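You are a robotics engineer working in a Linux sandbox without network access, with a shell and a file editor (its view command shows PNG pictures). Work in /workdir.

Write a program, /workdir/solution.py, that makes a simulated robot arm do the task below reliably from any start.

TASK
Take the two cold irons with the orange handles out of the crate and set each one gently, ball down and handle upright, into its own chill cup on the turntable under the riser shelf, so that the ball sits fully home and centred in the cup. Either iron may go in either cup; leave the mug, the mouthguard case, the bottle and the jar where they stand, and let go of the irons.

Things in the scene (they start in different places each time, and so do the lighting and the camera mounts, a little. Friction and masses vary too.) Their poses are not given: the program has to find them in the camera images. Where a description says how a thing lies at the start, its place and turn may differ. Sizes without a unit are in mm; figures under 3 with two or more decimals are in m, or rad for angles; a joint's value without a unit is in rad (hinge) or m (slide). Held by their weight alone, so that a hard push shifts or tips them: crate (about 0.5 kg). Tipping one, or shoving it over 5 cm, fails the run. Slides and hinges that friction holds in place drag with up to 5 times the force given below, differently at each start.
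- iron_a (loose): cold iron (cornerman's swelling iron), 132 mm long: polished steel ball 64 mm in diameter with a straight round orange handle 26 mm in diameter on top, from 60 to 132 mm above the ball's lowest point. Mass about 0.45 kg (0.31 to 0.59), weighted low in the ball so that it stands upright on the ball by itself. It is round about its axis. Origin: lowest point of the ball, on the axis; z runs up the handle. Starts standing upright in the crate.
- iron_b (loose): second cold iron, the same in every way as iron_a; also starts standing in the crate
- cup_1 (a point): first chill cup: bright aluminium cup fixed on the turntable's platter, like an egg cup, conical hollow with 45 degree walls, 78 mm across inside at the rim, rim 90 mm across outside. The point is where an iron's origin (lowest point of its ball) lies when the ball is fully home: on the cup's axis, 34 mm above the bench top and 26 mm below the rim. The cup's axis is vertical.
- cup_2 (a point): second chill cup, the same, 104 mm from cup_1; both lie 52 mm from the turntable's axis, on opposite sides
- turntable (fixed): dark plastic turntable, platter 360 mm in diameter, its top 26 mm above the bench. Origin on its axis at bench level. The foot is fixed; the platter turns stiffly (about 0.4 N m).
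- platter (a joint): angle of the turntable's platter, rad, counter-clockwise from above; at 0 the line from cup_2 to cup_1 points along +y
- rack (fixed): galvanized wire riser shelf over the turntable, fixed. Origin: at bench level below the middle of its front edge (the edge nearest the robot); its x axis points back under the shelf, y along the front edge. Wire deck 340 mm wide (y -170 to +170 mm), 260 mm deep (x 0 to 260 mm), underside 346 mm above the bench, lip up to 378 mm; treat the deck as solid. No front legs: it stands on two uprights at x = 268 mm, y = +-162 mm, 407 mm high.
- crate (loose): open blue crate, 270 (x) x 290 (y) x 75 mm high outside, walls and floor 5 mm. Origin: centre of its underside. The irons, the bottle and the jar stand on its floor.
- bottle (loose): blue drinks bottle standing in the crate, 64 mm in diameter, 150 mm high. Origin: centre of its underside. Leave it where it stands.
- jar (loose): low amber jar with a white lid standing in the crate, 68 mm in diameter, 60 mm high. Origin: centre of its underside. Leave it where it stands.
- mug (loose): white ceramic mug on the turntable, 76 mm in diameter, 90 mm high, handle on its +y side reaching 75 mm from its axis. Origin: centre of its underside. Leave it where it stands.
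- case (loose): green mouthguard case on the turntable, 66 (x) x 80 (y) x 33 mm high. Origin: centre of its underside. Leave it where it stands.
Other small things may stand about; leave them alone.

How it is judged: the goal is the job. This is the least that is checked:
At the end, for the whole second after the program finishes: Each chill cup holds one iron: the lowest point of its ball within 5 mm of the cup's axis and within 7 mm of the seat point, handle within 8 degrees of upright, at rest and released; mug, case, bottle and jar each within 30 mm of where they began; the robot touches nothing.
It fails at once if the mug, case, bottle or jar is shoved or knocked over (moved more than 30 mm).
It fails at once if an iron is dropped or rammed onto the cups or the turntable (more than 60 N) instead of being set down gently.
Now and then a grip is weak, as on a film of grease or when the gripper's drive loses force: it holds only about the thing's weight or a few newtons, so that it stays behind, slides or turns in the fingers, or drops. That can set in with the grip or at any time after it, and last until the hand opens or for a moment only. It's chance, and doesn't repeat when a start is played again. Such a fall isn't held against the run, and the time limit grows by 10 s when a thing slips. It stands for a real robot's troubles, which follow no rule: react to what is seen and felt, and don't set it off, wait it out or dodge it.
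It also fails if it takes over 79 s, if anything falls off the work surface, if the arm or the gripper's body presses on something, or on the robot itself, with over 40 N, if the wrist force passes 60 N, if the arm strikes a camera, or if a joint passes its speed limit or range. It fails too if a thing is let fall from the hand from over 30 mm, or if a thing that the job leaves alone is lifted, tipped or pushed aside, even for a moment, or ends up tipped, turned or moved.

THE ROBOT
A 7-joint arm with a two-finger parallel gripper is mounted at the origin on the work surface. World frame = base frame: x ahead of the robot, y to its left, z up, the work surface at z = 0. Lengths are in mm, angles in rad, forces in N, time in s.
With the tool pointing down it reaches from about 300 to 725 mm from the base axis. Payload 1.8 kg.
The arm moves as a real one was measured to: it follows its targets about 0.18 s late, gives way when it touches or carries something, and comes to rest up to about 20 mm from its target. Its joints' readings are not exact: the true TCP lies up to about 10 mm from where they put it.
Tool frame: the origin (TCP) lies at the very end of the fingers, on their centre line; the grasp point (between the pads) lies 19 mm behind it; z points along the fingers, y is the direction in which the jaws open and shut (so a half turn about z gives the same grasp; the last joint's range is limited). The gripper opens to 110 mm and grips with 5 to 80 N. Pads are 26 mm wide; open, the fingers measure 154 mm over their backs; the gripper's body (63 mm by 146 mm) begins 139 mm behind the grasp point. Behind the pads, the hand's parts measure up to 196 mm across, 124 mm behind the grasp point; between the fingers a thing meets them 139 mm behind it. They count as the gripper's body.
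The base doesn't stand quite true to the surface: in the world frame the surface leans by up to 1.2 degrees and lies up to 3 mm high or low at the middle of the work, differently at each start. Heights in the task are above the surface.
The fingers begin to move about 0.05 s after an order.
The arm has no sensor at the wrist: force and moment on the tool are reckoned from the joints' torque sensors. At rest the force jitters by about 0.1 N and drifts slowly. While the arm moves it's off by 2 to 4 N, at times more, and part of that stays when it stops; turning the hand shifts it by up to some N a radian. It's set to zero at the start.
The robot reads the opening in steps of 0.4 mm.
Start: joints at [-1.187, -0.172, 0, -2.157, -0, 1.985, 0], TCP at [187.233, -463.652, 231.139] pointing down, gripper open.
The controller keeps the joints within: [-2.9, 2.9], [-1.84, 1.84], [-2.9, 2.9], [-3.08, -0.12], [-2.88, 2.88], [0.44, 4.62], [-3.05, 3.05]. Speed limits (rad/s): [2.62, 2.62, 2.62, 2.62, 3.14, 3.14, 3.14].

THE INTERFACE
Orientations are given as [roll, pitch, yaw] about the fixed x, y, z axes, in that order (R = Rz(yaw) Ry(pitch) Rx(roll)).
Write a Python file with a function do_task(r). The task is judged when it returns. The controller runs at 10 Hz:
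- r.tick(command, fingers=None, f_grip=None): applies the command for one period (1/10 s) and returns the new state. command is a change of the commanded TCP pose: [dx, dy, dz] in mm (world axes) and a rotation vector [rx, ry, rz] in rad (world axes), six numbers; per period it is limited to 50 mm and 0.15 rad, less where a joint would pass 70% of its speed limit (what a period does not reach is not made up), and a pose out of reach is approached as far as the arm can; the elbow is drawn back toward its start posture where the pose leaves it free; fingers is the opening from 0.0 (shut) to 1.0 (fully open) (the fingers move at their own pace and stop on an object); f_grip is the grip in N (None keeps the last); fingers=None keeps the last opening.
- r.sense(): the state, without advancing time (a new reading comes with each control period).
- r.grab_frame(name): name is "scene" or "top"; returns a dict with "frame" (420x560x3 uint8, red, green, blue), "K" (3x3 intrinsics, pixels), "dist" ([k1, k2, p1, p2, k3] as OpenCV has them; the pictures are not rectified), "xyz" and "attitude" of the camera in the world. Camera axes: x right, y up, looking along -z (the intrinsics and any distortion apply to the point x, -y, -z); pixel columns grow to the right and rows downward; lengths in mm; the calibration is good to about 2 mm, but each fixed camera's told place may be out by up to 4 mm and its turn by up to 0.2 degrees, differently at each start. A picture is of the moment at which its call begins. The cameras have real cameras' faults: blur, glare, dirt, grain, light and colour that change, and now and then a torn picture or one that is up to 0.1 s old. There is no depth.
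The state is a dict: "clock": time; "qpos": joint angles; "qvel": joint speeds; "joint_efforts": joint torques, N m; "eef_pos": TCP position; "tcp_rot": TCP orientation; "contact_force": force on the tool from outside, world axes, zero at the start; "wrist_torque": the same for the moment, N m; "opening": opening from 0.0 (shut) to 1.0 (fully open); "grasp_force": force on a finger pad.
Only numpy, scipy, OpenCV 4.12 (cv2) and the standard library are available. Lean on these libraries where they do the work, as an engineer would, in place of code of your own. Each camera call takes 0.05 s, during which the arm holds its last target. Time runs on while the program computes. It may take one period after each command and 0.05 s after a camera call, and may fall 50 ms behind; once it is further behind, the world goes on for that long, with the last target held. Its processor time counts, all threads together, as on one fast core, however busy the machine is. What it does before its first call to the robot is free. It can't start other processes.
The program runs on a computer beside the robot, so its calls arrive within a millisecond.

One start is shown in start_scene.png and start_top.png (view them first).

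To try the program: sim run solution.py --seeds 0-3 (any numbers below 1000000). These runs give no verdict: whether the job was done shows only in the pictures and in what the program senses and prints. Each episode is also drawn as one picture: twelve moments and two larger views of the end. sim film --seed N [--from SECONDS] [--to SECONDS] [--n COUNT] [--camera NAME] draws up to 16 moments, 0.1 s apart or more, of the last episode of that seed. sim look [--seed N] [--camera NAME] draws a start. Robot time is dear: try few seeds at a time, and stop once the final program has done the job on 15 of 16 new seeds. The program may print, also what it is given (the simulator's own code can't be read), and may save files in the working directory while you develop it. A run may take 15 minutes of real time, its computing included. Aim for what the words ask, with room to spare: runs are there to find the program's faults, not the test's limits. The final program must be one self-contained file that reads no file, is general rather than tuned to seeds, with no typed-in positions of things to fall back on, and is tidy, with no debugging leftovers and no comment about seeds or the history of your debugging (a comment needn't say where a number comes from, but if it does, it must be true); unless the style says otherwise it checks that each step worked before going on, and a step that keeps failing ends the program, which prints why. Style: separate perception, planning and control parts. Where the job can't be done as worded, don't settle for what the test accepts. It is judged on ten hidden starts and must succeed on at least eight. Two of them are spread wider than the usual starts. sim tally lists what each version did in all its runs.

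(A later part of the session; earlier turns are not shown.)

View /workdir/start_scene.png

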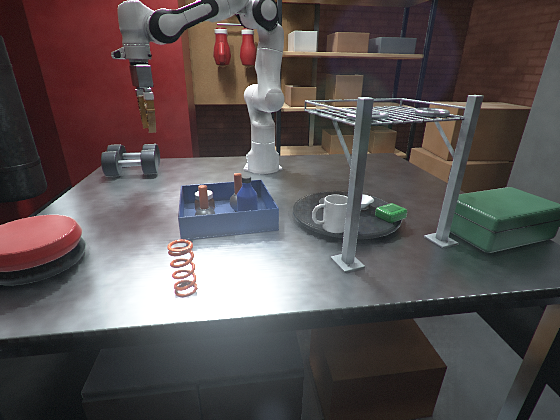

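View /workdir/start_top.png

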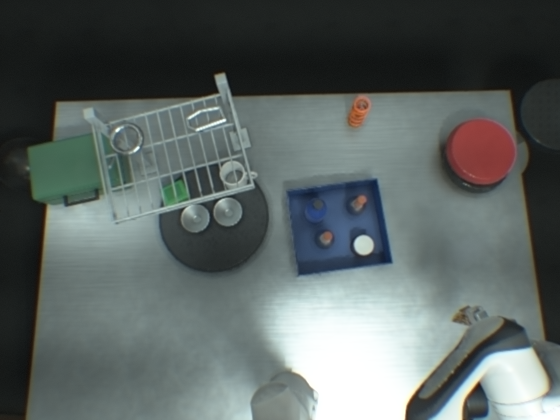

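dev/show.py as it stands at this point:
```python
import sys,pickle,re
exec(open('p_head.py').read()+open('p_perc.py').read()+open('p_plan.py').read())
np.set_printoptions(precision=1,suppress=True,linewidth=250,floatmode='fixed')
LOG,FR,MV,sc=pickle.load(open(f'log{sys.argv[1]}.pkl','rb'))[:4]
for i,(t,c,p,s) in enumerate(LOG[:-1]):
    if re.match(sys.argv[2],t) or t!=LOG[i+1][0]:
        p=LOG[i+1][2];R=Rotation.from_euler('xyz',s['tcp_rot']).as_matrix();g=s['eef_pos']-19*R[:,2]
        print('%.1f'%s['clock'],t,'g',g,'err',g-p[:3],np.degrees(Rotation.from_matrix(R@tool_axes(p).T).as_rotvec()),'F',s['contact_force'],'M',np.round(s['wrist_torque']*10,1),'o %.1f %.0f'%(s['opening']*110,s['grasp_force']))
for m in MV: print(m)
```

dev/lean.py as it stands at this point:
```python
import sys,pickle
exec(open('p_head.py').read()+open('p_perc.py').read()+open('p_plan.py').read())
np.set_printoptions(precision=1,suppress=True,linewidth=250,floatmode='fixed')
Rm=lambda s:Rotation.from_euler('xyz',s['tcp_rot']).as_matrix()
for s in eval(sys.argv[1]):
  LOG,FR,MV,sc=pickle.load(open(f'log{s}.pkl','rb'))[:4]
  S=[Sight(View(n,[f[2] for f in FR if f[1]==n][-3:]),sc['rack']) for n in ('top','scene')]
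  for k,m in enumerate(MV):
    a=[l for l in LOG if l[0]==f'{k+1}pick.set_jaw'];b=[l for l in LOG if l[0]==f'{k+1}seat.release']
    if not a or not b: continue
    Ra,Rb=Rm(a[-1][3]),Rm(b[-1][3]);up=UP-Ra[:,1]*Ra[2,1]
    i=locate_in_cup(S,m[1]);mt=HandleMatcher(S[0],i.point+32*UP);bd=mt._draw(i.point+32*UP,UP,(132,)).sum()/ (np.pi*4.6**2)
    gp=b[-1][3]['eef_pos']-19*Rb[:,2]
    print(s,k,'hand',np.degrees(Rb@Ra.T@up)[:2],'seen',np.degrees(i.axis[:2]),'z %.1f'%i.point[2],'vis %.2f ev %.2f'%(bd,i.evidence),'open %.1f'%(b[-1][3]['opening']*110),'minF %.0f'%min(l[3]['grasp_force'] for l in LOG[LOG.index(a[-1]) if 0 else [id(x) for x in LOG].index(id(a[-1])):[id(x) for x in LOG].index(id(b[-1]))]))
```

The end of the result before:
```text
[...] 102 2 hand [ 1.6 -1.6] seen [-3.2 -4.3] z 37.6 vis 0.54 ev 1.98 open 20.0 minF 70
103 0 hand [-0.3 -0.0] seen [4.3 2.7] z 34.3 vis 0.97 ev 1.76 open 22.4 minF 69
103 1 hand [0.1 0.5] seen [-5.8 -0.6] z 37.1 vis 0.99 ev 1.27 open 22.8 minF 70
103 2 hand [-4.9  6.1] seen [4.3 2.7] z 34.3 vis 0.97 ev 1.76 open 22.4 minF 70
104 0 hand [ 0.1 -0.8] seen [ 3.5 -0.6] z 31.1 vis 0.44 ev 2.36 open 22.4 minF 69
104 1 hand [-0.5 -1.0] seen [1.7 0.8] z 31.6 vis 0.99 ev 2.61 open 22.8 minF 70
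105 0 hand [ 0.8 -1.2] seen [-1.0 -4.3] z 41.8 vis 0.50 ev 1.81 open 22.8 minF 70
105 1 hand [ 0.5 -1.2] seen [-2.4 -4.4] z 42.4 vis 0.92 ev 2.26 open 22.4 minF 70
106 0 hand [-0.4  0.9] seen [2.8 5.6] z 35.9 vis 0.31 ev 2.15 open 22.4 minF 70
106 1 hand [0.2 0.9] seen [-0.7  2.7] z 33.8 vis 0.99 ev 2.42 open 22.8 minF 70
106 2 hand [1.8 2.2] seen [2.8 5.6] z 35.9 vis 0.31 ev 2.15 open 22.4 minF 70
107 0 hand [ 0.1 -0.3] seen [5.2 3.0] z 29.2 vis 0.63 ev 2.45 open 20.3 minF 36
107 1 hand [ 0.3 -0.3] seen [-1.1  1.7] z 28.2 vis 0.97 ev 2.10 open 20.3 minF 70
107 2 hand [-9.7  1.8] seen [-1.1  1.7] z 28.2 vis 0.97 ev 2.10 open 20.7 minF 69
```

```bash
cd /workdir/dev; cat > crop2.py <<'E'
import sys,pickle,itertools
exec(open('p_head.py').read()+open('p_perc.py').read()+open('p_plan.py').read())
rows=[]
for s in eval(sys.argv[1]):
  LOG,FR,MV,sc=pickle.load(open(f'log{s}.pkl','rb'))[:4]
  tags=[t for t,_ in itertools.groupby(f[0] for f in FR)][1:]
  row=[]
  for t in tags[:5]:
        fr=[f for f in FR if f[0]==t and f[1]=='scene'][-3:];v=View('scene',[f[2] for f in fr])
        c=at_height(sc['turntable'],110) if 'insp' in t else fr[0][3]['eef_pos']-10*UP
        p=np.round(v.project(c));im=cv2.getRectSubPix(v.image,(65,65),tuple(p))
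        im=cv2.resize(np.clip(im[...,::-1],0,255).astype(np.uint8),None,fx=6,fy=6,interpolation=cv2.INTER_CUBIC)
        for x in (at_height(sc['cups'],110) if 'insp' in t else [c]):
            cv2.polylines(im,[np.int32((v.project(x+np.outer([-90,70],UP))-p+32.5)*6)],False,(0,255,0))
        cv2.putText(im,f'{s} {t}',(5,15),0,.5,(0,255,255));row.append(im)
  rows.append(np.hstack(row))
cv2.imwrite('a.png',np.vstack(rows))
E
python3 crop2.py 100,103,107,105; python3 show.py 107 '2seat|2pick.set' | cut -c1-175 | grep -E ' 2'
```

View /workdir/dev/a.png

```text
3.5 1pick g [ 474.1 -298.5  220.3] err [-1.0 -1.4 -2.7] [ 1.6 -0.5  0.4] F [2.7 0.6 0.5] M [19.3  2.0 -4.1] o 65.9 0
3.9 1pick.settle g [ 472.7 -296.9  225.5] err [-2.5  0.3  2.5] [-1.2 -0.3  0.1] F [2.8 1.8 0.7] M [21.6  1.5 -8.1] o 65.9 0
6.0 1pick.settle g [ 479.8 -299.5  100.6] err [ 4.2 -0.4 -6.7] [ 0.2  0.3 -0.1] F [2.5 2.4 1.1] M [22.7  2.5 -9.1] o 65.9 0
6.3 1pick.set_jaw g [ 480.5 -301.1  104.4] err [ 5.0 -2.0 -3.0] [-0.3  0.1 -0.1] F [ 0.0  0.9 -0.4] M [25.4  4.9 -1.1] o 22.4 70
7.4 1pick g [ 479.8 -299.7  218.9] err [ 4.6 -2.5 -4.1] [-0.6 -0.6 -0.4] F [ 1.2  1.2 -3.8] M [30.4  3.4 -4.5] o 22.4 70
7.7 1pick.settle g [ 474.6 -297.4  230.5] err [-0.6 -0.3  7.5] [-0.5 -0.5 -0.1] F [ 2.1  1.5 -3.2] M [32.7  4.4 -7.2] o 22.4 70
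11.1 1carry g [515.1  81.9 213.3] err [-1.3 -0.0 -0.9] [-0.3  0.4 -0.0] F [ 1.6  2.1 -3.6] M [22.8 23.5 -4.1] o 20.3 70
11.4 1carry.settle g [518.3  87.5 210.7] err [ 1.9  5.6 -3.5] [-0.0  0.4  0.6] F [ 1.9  1.9 -4.8] M [22.2 21.1 -5.0] o 20.3 70
13.3 1carry g [606.1 141.3 179.2] err [-2.3 -3.0 -0.4] [ 0.2  0.2 -0.7] F [ 1.6  2.0 -3.1] M [13.6 29.5 -3.5] o 20.3 70
13.8 1seat g [621.1 151.6 167.3] err [-6.0 -0.3  5.7] [0.3 0.2 0.6] F [ 1.8  1.9 -2.4] M [11.8 30.9 -3.2] o 20.3 70
14.3 1seat.settle g [630.2 156.3 155.8] err [ 3.0  4.4 -5.9] [0.6 0.6 0.6] F [ 0.8  2.6 -3.0] M [13.0 31.8 -6.1] o 20.3 70
14.6 1seat g [630.6 156.5 156.2] err [ 3.4  4.6 -5.4] [0.6 0.5 0.6] F [ 0.8  2.7 -3.1] M [13.1 30.8 -6.0] o 20.3 70
16.8 1seat.lower_u g [636.3 158.5 133.3] err [ 8.6  6.4 20.0] [-0.3 -1.0  0.1] F [-0.7  2.7  4.4] M [ 6.8 17.2 -5.7] o 20.0 70
18.0 1seat.stir g [637.0 158.3 133.2] err [19.4  5.4 25.9] [-0.6 -1.2  0.0] F [-2.5  3.3  5.9] M [ 7.1 15.2 -6.1] o 20.0 70
19.2 1seat.release g [636.0 158.0 133.3] err [17.2  5.0 15.6] [ 0.2 -0.1 -0.6] F [2.6 2.5 2.2] M [ 9.9 11.0 -0.2] o 20.3 70
19.7 1seat.release.set_jaw g [636.4 155.5 132.9] err [0.0 0.0 0.0] [ 0.0  0.2 -0.6] F [1.6 2.3 0.6] M [ 9.5 17.4 -4.8] o 65.9 0
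20.8 1seat g [574.8 189.6 191.8] err [ 6.7  5.9 -3.1] [0.9 0.3 0.6] F [1.8 2.2 0.5] M [ 9.2 14.7 -3.3] o 65.9 0
24.6 2pick g [ 571.8 -314.3  222.4] err [ 4.6 -4.1 -0.6] [-0.2  0.1  1.7] F [ 1.2  0.5 -0.4] M [10.6 -3.5 -3.8] o 65.9 0
24.7 2pick.settle g [ 572.0 -313.5  222.5] err [ 4.8 -3.4 -0.5] [-0.3  0.1  0.4] F [ 1.4  1.3 -0.2] M [11.4 -3.5 -4.9] o 65.9 0
24.8 2pick.settle g [ 572.4 -313.2  222.4] err [ 5.3 -3.0 -0.6] [-0.4  0.1 -0.3] F [1.8 1.4 0.2] M [12.5 -3.2 -5.7] o 65.9 0
24.9 2pick.settle g [ 572.3 -312.9  222.0] err [ 5.2 -2.7 -1.0] [-0.4  0.0 -0.6] F [ 1.6  1.1 -0.1] M [12.0 -3.2 -5.7] o 65.9 0
25.0 2pick.settle g [ 572.0 -312.8  221.4] err [ 4.9 -2.6 -1.6] [-0.3  0.0 -0.7] F [1.1 0.8 0.1] M [11.6 -3.3 -3.9] o 65.9 0
26.2 2pick g [ 564.7 -311.2  118.0] err [-2.1  1.0 10.7] [ 0.3  0.6 -0.8] F [0.9 1.2 0.8] M [14.4 -2.3 -3.8] o 65.9 0
26.3 2pick.settle g [ 564.7 -311.5  109.3] err [-2.1  0.6  2.0] [ 0.2  0.6 -0.7] F [0.8 0.6 1.2] M [16.6 -1.0 -3.2] o 65.9 0
26.4 2pick.settle g [ 564.9 -311.9  103.6] err [-1.9  0.3 -3.6] [ 0.1  0.6 -0.5] F [1.1 0.9 0.6] M [15.5 -1.5 -3.6] o 65.9 0
26.5 2pick.settle g [ 565.5 -312.2  101.8] err [-1.3 -0.1 -5.4] [ 0.1  0.5 -0.4] F [1.3 1.2 1.1] M [16.1 -1.2 -5.0] o 65.9 0
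26.6 2pick.settle g [ 566.5 -312.6  102.0] err [-0.3 -0.4 -5.2] [-0.0  0.4 -0.3] F [1.7 1.2 1.5] M [15.9 -1.2 -5.2] o 65.9 0
26.7 2pick.settle g [ 567.3 -312.9  102.2] err [ 0.5 -0.8 -5.1] [-0.1  0.3 -0.1] F [1.2 1.4 1.9] M [16.0 -1.0 -4.3] o 65.9 0
26.8 2pick.settle g [ 567.8 -313.1  102.2] err [ 1.0 -1.0 -5.0] [-0.1  0.2 -0.1] F [0.8 1.7 1.6] M [15.9 -1.1 -4.2] o 65.9 0
26.9 2pick.settle g [ 568.1 -313.2  102.2] err [ 1.3 -1.1 -5.1] [-0.1  0.2 -0.0] F [0.5 1.9 1.8] M [16.1 -0.9 -3.9] o 65.9 0
27.0 2pick.settle g [ 568.2 -313.3  102.3] err [ 1.5 -1.1 -4.9] [-0.1  0.2  0.0] F [0.7 1.9 1.5] M [16.4 -0.8 -4.3] o 65.9 0
27.1 2pick.settle g [ 568.6 -313.2  103.0] err [ 1.8 -1.1 -4.3] [-0.1  0.1  0.0] F [0.7 2.3 1.6] M [15.8 -1.2 -4.8] o 65.9 0
27.2 2pick.set_jaw g [ 569.1 -313.2  104.1] err [ 2.3 -1.0 -3.2] [-0.1 -0.0  0.1] F [0.6 1.1 1.1] M [14.1 -1.7 -3.1] o 56.8 0
27.3 2pick.set_jaw g [ 570.3 -313.2  105.2] err [ 3.5 -1.0 -2.0] [-0.1 -0.2  0.1] F [6.4 1.4 1.2] M [17.7 -8.4  2.5] o 21.7 70
27.4 2pick.set_jaw g [ 570.0 -313.1  105.2] err [ 3.2 -1.0 -2.0] [-0.0 -0.3  0.1] F [0.8 1.0 0.3] M [13.1 -1.4 -4.6] o 21.0 68
27.5 2pick.set_jaw g [ 570.4 -313.2  105.4] err [ 3.6 -1.0 -1.9] [-0.0 -0.3  0.2] F [ 0.3  0.9 -0.6] M [10.8 -1.3 -5.9] o 21.0 70
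28.6 2pick g [ 567.0 -310.8  217.4] err [-0.2 -0.6 -5.6] [-0.6 -1.1 -0.3] F [ 0.4  0.5 -2.8] M [16.5 -3.6 -2.1] o 21.0 70
28.7 2pick.settle g [ 566.8 -310.5  224.8] err [-0.4 -0.3  1.8] [-0.5 -1.0 -0.2] F [ 0.4 -0.2 -2.0] M [17.6 -2.9 -1.4] o 21.0 70
28.8 2pick.settle g [ 566.8 -310.2  227.9] err [-0.4 -0.1  4.9] [-0.4 -0.9 -0.2] F [ 0.6  0.1 -2.2] M [18.4 -2.9 -0.6] o 21.0 70
28.9 2pick.settle g [ 566.2 -309.7  227.9] err [-1.0  0.4  4.9] [-0.3 -0.7 -0.1] F [ 0.7  0.9 -2.0] M [21.1 -2.0 -2.6] o 21.0 70
32.9 2carry g [491.0 145.7 187.0] err [-12.6  -4.4   0.0] [ 0.1  0.3 -0.2] F [ 2.2  1.9 -3.4] M [11.1 14.1 -3.0] o 21.0 70
33.2 2carry.settle g [505.6 156.4 181.0] err [ 2.0  6.4 -6.0] [0.3 0.7 0.2] F [ 1.6  2.3 -3.4] M [10.5 15.0 -4.9] o 21.0 70
35.0 2carry g [576.1 250.5 176.2] err [-1.1 -1.8 -1.7] [0.8 0.1 0.1] F [ 2.5  1.6 -1.7] M [ 7.6 19.4 -1.4] o 21.0 70
35.1 2seat g [579.5 256.4 175.3] err [-1.2  4.2  0.0] [0.7 0.2 0.4] F [ 2.6  2.7 -2.6] M [ 8.8 17.0 -3.7] o 21.0 70
35.2 2seat g [582.4 259.0 174.0] err [-3.1  7.1  2.4] [0.7 0.2 0.5] F [ 2.0  2.9 -3.4] M [ 9.5 14.9 -4.6] o 21.0 70
35.3 2seat g [585.7 258.7 172.1] err [-4.6  6.9  4.2] [0.5 0.2 0.4] F [ 1.7  2.2 -2.8] M [ 8.6 16.1 -4.0] o 21.0 70
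35.4 2seat g [589.5 256.4 169.5] err [-5.5  4.8  5.3] [0.3 0.2 0.3] F [ 1.8  2.5 -2.7] M [ 8.1 17.4 -5.3] o 21.0 70
35.5 2seat g [593.6 253.6 166.3] err [-6.2  2.2  5.7] [0.0 0.3 0.1] F [ 1.6  1.6 -2.8] M [ 8.0 16.5 -3.5] o 21.0 70
35.6 2seat g [597.6 251.2 162.8] err [-2.9 -0.1  2.8] [-0.2  0.3 -0.1] F [ 2.1  2.6 -2.2] M [ 7.8 18.5 -6.5] o 21.0 70
35.7 2seat.settle g [600.9 249.7 159.5] err [ 0.4 -1.6 -0.5] [-0.4  0.4 -0.2] F [ 1.5  2.4 -2.5] M [ 8.1 18.2 -6.6] o 21.0 70
35.8 2seat.settle g [602.6 249.3 157.2] err [ 2.1 -2.0 -2.8] [-0.5  0.5 -0.3] F [ 1.4  1.7 -2.4] M [ 8.1 18.4 -4.6] o 21.0 70
35.9 2seat.settle g [603.1 249.6 156.5] err [ 2.6 -1.7 -3.5] [-0.6  0.5 -0.4] F [ 1.3  1.7 -2.6] M [ 8.3 18.3 -4.2] o 21.0 70
36.0 2seat.settle g [603.1 250.4 156.7] err [ 2.5 -0.9 -3.2] [-0.6  0.4 -0.4] F [ 1.9  2.7 -2.2] M [ 8.6 18.2 -6.4] o 21.0 70
36.1 2seat.settle g [603.0 251.2 157.0] err [ 2.4 -0.1 -3.0] [-0.7  0.4 -0.3] F [ 1.7  2.7 -2.5] M [ 8.8 17.6 -6.1] o 21.0 70
36.2 2seat g [602.9 251.5 157.0] err [ 2.3  0.2 -3.0] [-0.7  0.3 -0.3] F [ 1.8  2.4 -2.5] M [ 8.7 18.2 -5.7] o 21.0 70
36.3 2seat g [602.9 251.5 157.0] err [ 2.4  0.1 -3.0] [-0.8  0.3 -0.3] F [ 2.2  1.9 -2.5] M [ 8.6 18.2 -3.9] o 21.0 70
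36.4 2seat g [603.1 251.1 157.0] err [ 2.5 -0.2 -3.0] [-0.9  0.2 -0.3] F [ 2.1  1.7 -2.7] M [ 8.9 17.3 -3.7] o 21.0 70
36.5 2seat.lower_u g [603.3 250.6 157.0] err [ 2.7 -0.7 -0.5] [-1.0  0.2 -0.4] F [ 2.2  1.8 -2.5] M [ 8.7 17.6 -4.0] o 21.0 70
36.6 2seat.lower_u g [603.7 250.4 157.1] err [ 3.1 -0.9  2.1] [-1.0  0.1 -0.4] F [ 2.6  1.6 -2.7] M [ 8.8 17.6 -3.2] o 21.0 70
36.7 2seat.lower_u g [604.4 250.5 157.4] err [ 3.8 -0.8  4.9] [-0.9 -0.0 -0.4] F [ 2.5  1.5 -2.9] M [ 8.8 17.2 -2.5] o 21.0 70
36.8 2seat.lower_u g [605.3 250.8 157.5] err [ 4.7 -0.5  7.6] [-0.8 -0.1 -0.4] F [ 2.7  1.7 -3.6] M [ 9.4 14.1 -3.2] o 21.0 70
36.9 2seat.lower_u g [606.1 251.0 156.7] err [ 5.5 -0.3  9.2] [-0.6 -0.2 -0.4] F [ 2.2  1.7 -3.4] M [ 9.1 15.0 -3.4] o 21.0 70
37.0 2seat.lower_u g [606.6 251.3 154.7] err [6.0 0.0 9.8] [-0.5 -0.2 -0.4] F [ 1.9  3.1 -3.0] M [ 9.3 16.0 -7.6] o 21.0 70
37.1 2seat.lower_u g [606.7 251.5 151.9] err [6.1 0.2 9.4] [-0.4 -0.1 -0.4] F [ 2.5  2.5 -2.4] M [ 8.5 18.1 -5.6] o 21.0 70
37.2 2seat.lower_u g [606.6 251.5 148.8] err [6.0 0.2 8.8] [-0.3 -0.1 -0.4] F [ 2.0  2.2 -1.4] M [ 7.9 20.9 -5.0] o 21.0 70
37.3 2seat.lower_u g [606.5 251.5 146.0] err [6.0 0.2 8.5] [-0.2 -0.0 -0.3] F [ 1.5  1.6 -2.1] M [ 8.0 19.6 -3.7] o 21.0 70
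37.4 2seat.lower_u g [606.6 251.5 143.4] err [6.0 0.2 8.4] [-0.2  0.0 -0.3] F [ 2.3  2.1 -2.0] M [ 7.9 19.4 -4.8] o 21.0 70
37.5 2seat.lower_u g [606.6 251.4 140.9] err [6.1 0.1 8.4] [-0.2 -0.0 -0.2] F [ 2.3  1.8 -2.1] M [ 8.0 18.7 -4.2] o 21.0 70
37.6 2seat.lower_u g [606.6 251.4 138.5] err [6.1 0.1 8.6] [-0.1 -0.0 -0.2] F [ 2.0  2.2 -2.4] M [ 8.4 18.1 -4.8] o 21.0 70
37.7 2seat.lower_u g [607.0 252.2 136.7] err [6.4 0.9 9.2] [-0.0 -0.1 -0.1] F [ 1.9  2.5 -2.4] M [10.0 15.1 -3.5] o 21.0 70
37.8 2seat.lower_u g [607.3 253.4 135.4] err [ 6.8  2.1 10.4] [ 0.1 -0.2 -0.0] F [ 2.3  2.8 -1.6] M [10.1 15.7 -3.6] o 21.0 70
37.9 2seat.lower_u g [607.5 254.6 134.1] err [ 6.9  3.3 11.6] [ 0.2 -0.3  0.0] F [ 1.7  4.0 -0.3] M [10.6 17.5 -5.8] o 21.0 70
38.0 2seat.lower_u g [607.6 255.6 132.8] err [ 7.0  4.3 12.9] [ 0.3 -0.4  0.1] F [2.0 3.5 0.7] M [10.0 18.4 -3.0] o 21.0 70
38.1 2seat.lower_u g [607.8 256.5 131.5] err [ 7.2  4.7 13.9] [ 0.3 -0.5  0.2] F [2.4 3.6 0.4] M [10.8 14.9 -2.9] o 20.7 70
38.2 2seat.lower_u g [608.4 256.6 131.2] err [ 7.7  4.2 16.1] [ 0.3 -0.6  0.2] F [2.3 3.7 1.3] M [ 9.2 12.2 -4.0] o 20.7 70
38.3 2seat.lower_u g [608.8 256.4 131.1] err [ 8.0  3.4 18.1] [ 0.2 -0.7  0.2] F [1.8 3.6 2.2] M [ 8.0 10.0 -5.6] o 20.7 70
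38.4 2seat.lower_u g [609.1 256.3 131.0] err [ 8.4  2.8 19.8] [ 0.2 -0.8  0.2] F [1.5 3.7 3.2] M [ 7.1  9.2 -6.5] o 20.7 70
38.5 2seat.lower_u g [609.2 256.3 131.0] err [ 8.7  2.2 21.3] [ 0.1 -0.9  0.2] F [1.2 3.7 4.1] M [ 5.9  8.1 -7.2] o 20.7 70
38.6 2seat.lower_u g [609.2 256.3 130.9] err [ 9.0  1.6 22.4] [ 0.1 -0.9  0.2] F [0.9 3.8 4.5] M [ 5.4  7.0 -7.6] o 20.7 70
38.7 2seat.lower_u g [609.2 256.4 130.9] err [ 9.3  1.1 23.4] [ 0.1 -0.9  0.2] F [0.9 3.5 4.9] M [ 4.7  6.1 -7.4] o 20.7 70
38.8 2seat.lower_u g [609.1 256.5 130.9] err [ 9.7  0.6 24.3] [ 0.0 -0.9  0.2] F [1.2 3.0 5.0] M [ 4.2  4.8 -6.5] o 20.7 70
38.9 2seat.lower_u g [609.1 256.6 130.8] err [ 9.9  0.3 25.1] [-0.0 -0.9  0.3] F [1.5 3.1 5.2] M [ 3.8  3.2 -6.6] o 20.7 70
39.0 2seat.stir g [609.0 256.6 130.8] err [ 7.1 -1.7 25.8] [-0.1 -1.0  0.3] F [1.8 2.9 5.5] M [ 3.9  2.2 -5.9] o 20.7 70
39.1 2seat.stir g [609.4 256.8 130.8] err [ 8.1 -4.5 26.5] [-0.1 -1.0  0.3] F [1.1 1.6 5.9] M [ 0.6  3.6 -6.0] o 20.7 70
39.2 2seat.stir g [610.3 257.0 130.5] err [11.8 -4.8 26.8] [-0.2 -1.0  0.3] F [1.6 1.2 6.6] M [-3.9  3.0 -9.5] o 20.7 70
39.3 2seat.stir g [610.8 256.9 130.4] err [14.9 -3.9 26.9] [-0.2 -1.1  0.3] F [2.1 1.7 6.9] M [ -3.6   1.0 -10.8] o 20.7 70
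39.4 2seat.stir g [610.8 257.1 130.4] err [16.7 -1.9 27.2] [-0.3 -1.1  0.3] F [1.5 1.4 6.0] M [ -4.4   1.6 -11.4] o 20.7 70
39.5 2seat.stir g [610.8 257.0 130.4] err [17.6  0.8 27.7] [-0.3 -1.1  0.3] F [1.7 2.0 5.7] M [ -1.5   2.2 -10.2] o 20.7 70
39.6 2seat.stir g [610.9 256.8 130.4] err [17.1  3.1 28.3] [-0.4 -1.1  0.3] F [1.8 3.3 5.7] M [ 2.0  2.4 -9.3] o 20.7 70
39.7 2seat.stir g [610.9 256.4 130.3] err [15.4  4.1 28.8] [-0.3 -1.1  0.2] F [1.9 4.3 5.4] M [ 5.0  0.4 -7.8] o 20.7 70
39.8 2seat.stir g [611.2 255.9 130.3] err [13.2  3.5 29.4] [-0.2 -1.1  0.0] F [2.0 4.2 5.6] M [ 5.4 -0.1 -6.5] o 20.7 70
39.9 2seat.stir g [611.7 255.3 130.1] err [11.2  1.4 29.9] [ 0.0 -1.0 -0.2] F [2.9 4.1 6.6] M [ 4.8 -0.5 -5.8] o 20.7 70
40.0 2seat.stir g [612.4 254.7 129.9] err [11.1 -2.5 30.0] [ 0.3 -1.0 -0.5] F [2.4 3.5 6.7] M [ 3.8  0.0 -6.4] o 20.7 70
40.1 2seat.stir g [613.5 254.4 129.5] err [15.1 -5.1 29.9] [ 0.4 -1.0 -0.7] F [2.0 1.1 8.0] M [-3.7  2.3 -7.6] o 20.7 70
40.2 2seat.stir g [614.2 254.4 129.2] err [12.8 -6.6 29.4] [ 0.4 -1.0 -0.8] F [1.8 0.3 8.5] M [-7.0  1.5 -9.3] o 20.3 70
40.3 2seat.stir g [614.6 254.7 129.2] err [13.8 -8.3 29.0] [ 0.4 -0.9 -0.8] F [ 1.1 -0.8  8.5] M [ -9.9   2.9 -10.3] o 20.3 70
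40.4 2seat.stir g [615.2 254.8 129.0] err [17.2 -7.8 28.4] [ 0.4 -0.8 -0.7] F [ 1.6 -1.4  9.3] M [-12.4   4.7 -10.3] o 20.3 70
40.5 2seat.stir g [615.4 254.8 128.9] err [20.0 -5.9 27.6] [ 0.4 -0.7 -0.6] F [ 2.2 -1.3  9.4] M [-11.9   3.4 -10.0] o 20.3 70
40.6 2seat.stir g [615.3 254.9 128.9] err [21.7 -2.9 27.0] [ 0.3 -0.7 -0.5] F [ 2.7 -1.3  8.3] M [-10.2   3.1  -8.4] o 20.3 70
40.7 2seat.stir g [615.3 254.8 128.9] err [22.2  0.7 26.7] [ 0.3 -0.7 -0.5] F [ 3.3 -0.5  8.3] M [-7.0  3.3 -6.5] o 20.3 70
40.8 2seat.stir g [615.3 254.4 128.9] err [21.1  3.6 26.3] [ 0.3 -0.6 -0.5] F [3.1 0.5 8.0] M [-3.1  2.3 -4.2] o 20.3 70
40.9 2seat.stir g [615.3 253.8 128.7] err [18.9  5.4 26.0] [ 0.2 -0.5 -0.4] F [3.4 1.8 8.1] M [ 1.3 -1.0 -1.7] o 20.3 70
41.0 2seat.stir g [615.4 253.4 128.7] err [16.0  5.7 25.7] [ 0.3 -0.4 -0.4] F [3.9 3.3 7.6] M [ 5.1 -0.7 -2.0] o 20.3 70
41.1 2seat.stir g [615.6 253.2 128.7] err [13.1  4.4 25.7] [ 0.3 -0.2 -0.3] F [3.9 3.7 6.3] M [ 7.2  0.5 -1.7] o 20.3 70
41.2 2seat.stir g [615.8 253.0 128.8] err [12.1  1.1 26.1] [ 0.4 -0.0 -0.3] F [4.1 3.6 5.7] M [ 7.4  2.6 -1.2] o 20.3 70
41.3 2seat.stir g [616.4 253.2 128.6] err [15.0 -1.1 26.6] [ 0.4  0.1 -0.2] F [2.8 1.6 6.7] M [ 1.2  3.7 -3.2] o 20.3 70
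41.4 2seat.release g [616.7 253.3 128.5] err [15.1 -0.8 24.7] [ 0.4  0.1 -0.1] F [3.1 0.5 6.7] M [-1.6  1.1 -3.7] o 20.3 70
41.5 2seat.release g [616.7 253.4 128.6] err [14.7 -0.2 23.1] [ 0.4  0.1 -0.1] F [3.4 0.6 5.8] M [-0.5  2.1 -3.6] o 20.3 70
41.6 2seat.release g [616.7 253.4 128.6] err [14.2  0.3 21.7] [ 0.3  0.1 -0.1] F [3.8 0.8 4.9] M [ 0.8  2.4 -2.8] o 20.3 70
41.7 2seat.release g [616.7 253.4 128.6] err [13.6  0.7 20.6] [ 0.4  0.1 -0.0] F [3.8 0.8 4.5] M [ 1.7  3.3 -2.0] o 20.3 70
41.8 2seat.release g [616.8 253.4 128.6] err [13.1  1.1 19.8] [ 0.4  0.2 -0.0] F [3.5 1.0 4.2] M [ 2.0  4.7 -2.1] o 20.3 70
41.9 2seat.release g [616.9 253.4 128.7] err [12.6  1.4 18.9] [ 0.4  0.3 -0.0] F [3.6 1.2 4.1] M [ 2.6  5.6 -2.6] o 20.3 70
42.0 2seat.release g [617.0 253.4 128.7] err [12.2  1.7 18.2] [0.4 0.3 0.0] F [3.3 1.6 3.5] M [ 3.4  5.3 -3.0] o 20.3 70
42.1 2seat.release g [617.1 253.3 128.7] err [11.8  1.8 17.6] [0.4 0.3 0.0] F [3.4 1.2 3.1] M [ 3.5  5.7 -2.0] o 20.3 70
42.2 2seat.release g [617.1 253.3 128.7] err [11.4  2.1 17.1] [0.4 0.3 0.1] F [3.1 1.2 2.9] M [ 3.4  6.5 -2.3] o 20.3 70
42.3 2seat.release g [617.2 253.3 128.7] err [11.1  2.4 16.8] [0.3 0.3 0.1] F [2.6 1.3 2.8] M [ 4.0  6.6 -2.5] o 20.3 70
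42.4 2seat.release g [617.2 253.3 128.7] err [11.0  2.6 16.4] [0.3 0.3 0.1] F [2.8 1.2 2.5] M [ 4.4  7.1 -2.1] o 20.3 70
42.5 2seat.release g [617.3 253.3 128.7] err [10.7  2.9 16.2] [0.3 0.3 0.1] F [2.8 1.2 2.6] M [ 4.5  7.4 -1.8] o 20.3 70
42.6 2seat.release.set_jaw g [617.2 253.4 128.6] err [10.7  2.9 16.1] [0.3 0.3 0.1] F [2.1 1.2 0.8] M [ 5.6 10.8 -2.4] o 29.4 0
42.7 2seat.release.set_jaw g [616.6 253.2 126.9] err [10.1  2.8 14.4] [0.2 0.5 0.1] F [2.0 1.7 1.0] M [ 5.7 12.2 -3.7] o 59.2 0
42.8 2seat.release.set_jaw g [616.0 253.0 124.8] err [ 9.4  2.6 12.3] [0.2 0.6 0.0] F [3.4 2.1 0.8] M [ 5.8 11.7 -3.8] o 65.2 0
42.9 2seat.release.set_jaw g [615.6 252.8 123.5] err [ 9.0  2.4 11.0] [0.1 0.7 0.0] F [2.9 2.4 0.5] M [ 5.9 11.6 -4.9] o 65.9 0
43.0 2seat.release.set_jaw g [615.5 252.7 123.2] err [0.0 0.0 0.0] [ 0.1  0.8 -0.0] F [3.0 2.0 0.7] M [ 5.8 11.6 -3.8] o 65.9 0
43.1 2seat g [615.5 252.7 123.2] err [ 2.0 -1.0 -3.9] [ 0.1  0.8 -0.0] F [2.9 1.9 0.8] M [ 5.7 11.8 -3.7] o 65.9 0
43.2 2seat g [615.4 253.3 123.4] err [  6.0  -2.5 -11.5] [0.1 0.7 0.0] F [3.0 1.9 0.9] M [ 5.3 12.3 -4.2] o 65.9 0
43.3 2seat g [615.4 255.8 124.5] err [ 11.0  -2.4 -19.9] [0.2 0.7 0.1] F [3.1 1.2 0.2] M [ 5.4 11.4 -2.5] o 65.9 0
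43.4 2seat g [614.4 259.4 128.2] err [ 14.9  -1.1 -25.7] [0.3 0.5 0.2] F [ 2.8  1.8 -0.1] M [ 6.0 11.6 -3.0] o 65.9 0
43.5 2seat g [611.8 262.5 135.7] err [ 17.3  -0.3 -27.7] [0.3 0.4 0.2] F [ 2.3  2.0 -0.0] M [ 6.0 11.5 -4.6] o 65.9 0
43.6 2seat g [608.4 265.4 147.0] err [ 18.8   0.3 -25.7] [0.1 0.2 0.1] F [3.2 1.8 0.5] M [ 5.6 12.2 -2.6] o 65.9 0
43.7 2seat g [604.5 268.1 160.2] err [ 18.8   1.3 -19.9] [ 0.0 -0.1  0.0] F [ 1.5  1.7 -0.1] M [ 6.4 10.0 -3.3] o 65.9 0
43.8 2seat g [600.3 270.7 173.4] err [ 17.3   2.7 -11.8] [-0.0 -0.3 -0.0] F [ 2.5  3.1 -0.3] M [ 7.1  8.0 -6.4] o 65.9 0
47.5 2inspect g [190.4 432.0 259.9] err [-1.6  3.0 -0.1] [-0.5  0.1  1.3] F [1.4 2.8 1.1] M [-4.6  0.9  6.0] o 65.9 0
50.9 3pick g [548.1 266.6 191.3] err [-3.1  6.7 -1.9] [ 1.2 -0.1  1.0] F [2.3 2.0 1.9] M [ 1.7 17.0 -3.3] o 65.9 0
51.3 3pick.settle g [555.3 261.5 190.9] err [ 4.1  1.7 -2.3] [ 0.7 -0.4 -0.4] F [1.7 2.9 0.3] M [ 4.8 13.0 -5.6] o 65.9 0
52.5 3pick g [606.8 245.7 131.5] err [-0.9 -1.0  0.3] [-1.1  0.1 -0.9] F [2.4 3.4 0.9] M [ 2.1 12.5 -6.8] o 65.9 0
53.4 3pick.settle g [615.9 248.6 128.7] err [ 8.2  2.0 -2.5] [ 0.0 -0.0 -0.0] F [ 2.3  2.4 -0.3] M [ 3.5  9.0 -3.8] o 65.9 0
53.8 3pick.set_jaw g [615.1 252.7 130.7] err [ 7.3  6.1 -0.4] [ 0.4 -0.3  0.3] F [ 3.0  3.4 -1.3] M [ 9.0  7.3 -0.9] o 20.7 69
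54.6 3pick g [595.7 253.1 165.5] err [  2.2   3.1 -13.5] [0.1 2.1 0.9] F [ 2.0  2.9 -2.7] M [ 5.5 18.8 -3.5] o 20.7 69
54.9 3pick.settle g [589.9 251.5 179.3] err [-3.6  1.5  0.3] [0.3 0.1 0.7] F [ 2.2  2.6 -3.1] M [ 5.9 18.6 -4.2] o 20.7 69
55.5 3carry g [589.3 250.8 179.6] err [-3.7  0.9  0.6] [ 0.4 -0.0  0.5] F [ 2.0  2.4 -2.9] M [ 5.6 20.1 -3.8] o 20.7 69
55.8 3carry.settle g [589.3 250.8 179.6] err [-3.7  0.9  0.6] [ 0.5 -0.1  0.5] F [ 2.0  2.3 -3.1] M [ 5.6 19.6 -3.5] o 20.7 69
56.5 3carry g [587.7 251.3 179.0] err [10.1 -0.9 -1.2] [ 0.4 -0.0  0.2] F [ 2.3  1.5 -3.7] M [ 5.8 17.8 -2.2] o 20.7 69
57.1 3seat g [584.6 246.7 171.8] err [-16.4  -4.5   9.5] [-0.3 -0.0 -0.2] F [ 2.6  1.9 -1.8] M [ 4.1 22.8 -2.0] o 20.7 69
57.6 3seat.settle g [596.6 246.1 161.6] err [-4.4 -5.2 -0.7] [-0.8  0.3 -0.6] F [ 1.5  1.9 -1.8] M [ 4.7 23.1 -3.4] o 20.7 69
57.9 3seat g [601.6 249.3 161.5] err [ 0.6 -2.0 -0.7] [-0.5  0.1 -0.5] F [ 1.6  1.7 -2.6] M [ 5.5 21.1 -2.1] o 20.7 69
60.3 3seat.lower_u g [603.8 257.1 130.9] err [ 9.3  1.5 19.2] [ 0.5 -0.7  0.4] F [-1.8  2.1  5.9] M [-1.4 15.8 -9.1] o 20.7 69
61.5 3seat.stir g [603.1 257.2 130.7] err [16.7  2.9 22.6] [ 0.3 -0.8  0.3] F [0.4 2.5 6.5] M [ 0.9  9.9 -5.8] o 20.7 69
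62.7 3seat.release g [602.8 257.1 130.9] err [13.0  4.1 15.4] [ 0.6 -0.1 -0.5] F [3.0 2.2 1.8] M [ 3.4  6.4 -4.3] o 20.7 69
63.2 3seat.release.set_jaw g [600.3 257.7 124.6] err [0.0 0.0 0.0] [ 0.3  0.5 -0.3] F [2.5 2.8 0.8] M [ 4.1 14.4 -4.4] o 65.9 0
64.1 3seat g [574.3 273.4 182.8] err [16.3  5.7 -3.8] [-0.1 -0.4 -0.2] F [2.0 1.7 1.4] M [ 3.9 14.1 -1.3] o 65.9 0
(array([ 567.2, -310.2,    4.3]), array([593.5, 249.9]), array([ 567.2, -310.2,  107.3,   -1.8,    0.5]), array([593.5, 249.9, 137.0,  -0.4,   0.5]))
(array([593.5, 249.9,  28.2]), array([593.5, 249.9]), array([593.5, 249.9, 131.2,  -0.2,   0.6]), array([593.5, 249.9, 137.0,  -0.2,   0.6]))
```

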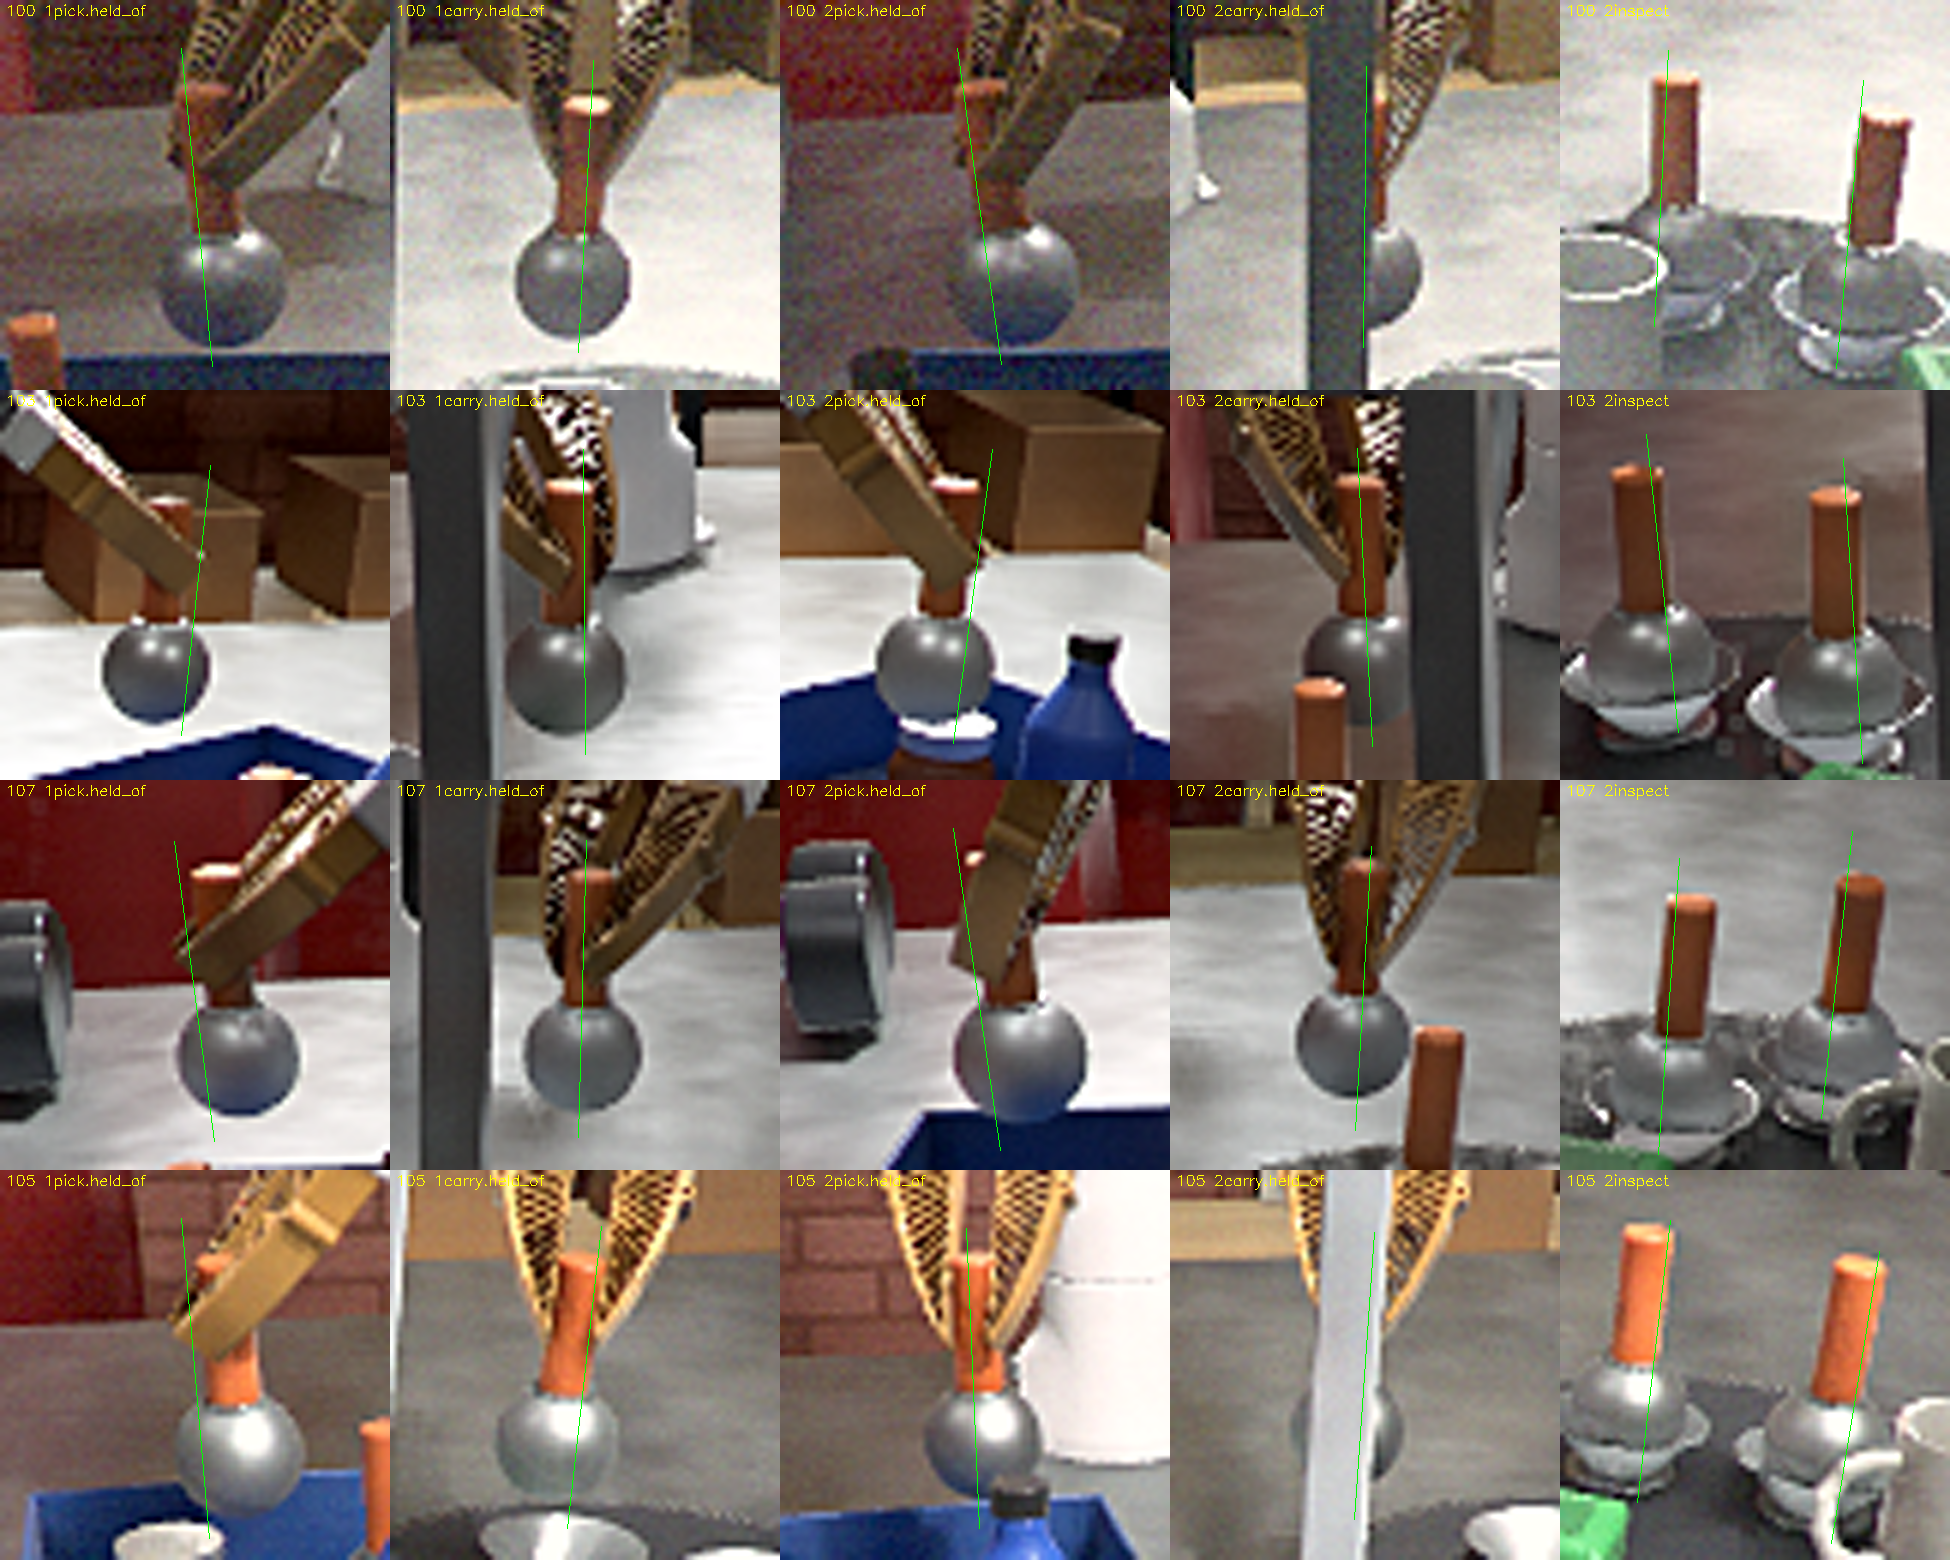

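```bash
cd /workdir/dev; cat > crop3.py <<'E'
import sys,pickle,itertools
exec(open('p_head.py').read()+open('p_perc.py').read()+open('p_plan.py').read())
ims=[]
for s in eval(sys.argv[1]):
  LOG,FR,MV,sc=pickle.load(open(f'log{s}.pkl','rb'))[:4]
  t=sys.argv[2] if len(sys.argv)>2 else FR[-1][0]
  v=View('top',[f[2] for f in FR if f[0]==t and f[1]=='top'][-3:])
  p=np.round(v.project(at_height(sc['turntable'],110)));im=cv2.getRectSubPix(v.image,(81,65),tuple(p))
  im=cv2.resize(np.clip(im[...,::-1]*1.3,0,255).astype(np.uint8),None,fx=8,fy=8,interpolation=cv2.INTER_CUBIC)
  for c in sc['cups']:
    for r,z in ((45,60),(13,166)):
      cv2.polylines(im,[np.int32((v.project(at_height(c+r*heading(np.arange(0,6.3,.1)),z))-p+[40.5,32.5])*8)],True,(0,255,0))
  try: print(s,np.round(find_turntable(v)[1]-sc['cups'],1).tolist())
  except Exception as e: print(s,e)
  cv2.putText(im,f'{s} {t}',(5,15),0,.5,(0,255,255));ims.append(im)
cv2.imwrite('a.png',np.vstack([np.hstack(ims[i:i+3]) for i in range(0,len(ims),3)]))
E
python3 crop3.py 100,102,103,104,105,106,107,6,7 2inspect
```

View /workdir/dev/a.png

```text
100 [[-0.1, -0.6], [-0.0, -0.7]]
102 [[-0.0, -0.2], [-0.0, -0.2]]
103 [[-1.3, 1.2], [1.4, 0.0]]
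104 [[-0.0, -1.4], [-0.1, -1.4]]
105 [[-1.3, -1.5], [-1.4, -1.4]]
106 [[-0.4, 0.9], [-0.0, 0.8]]
107 [[-0.1, -0.7], [-0.0, -0.7]]
6 [[-0.4, -1.4], [-0.0, -1.4]]
7 [[-0.3, 0.2], [0.0, 0.3]]
```

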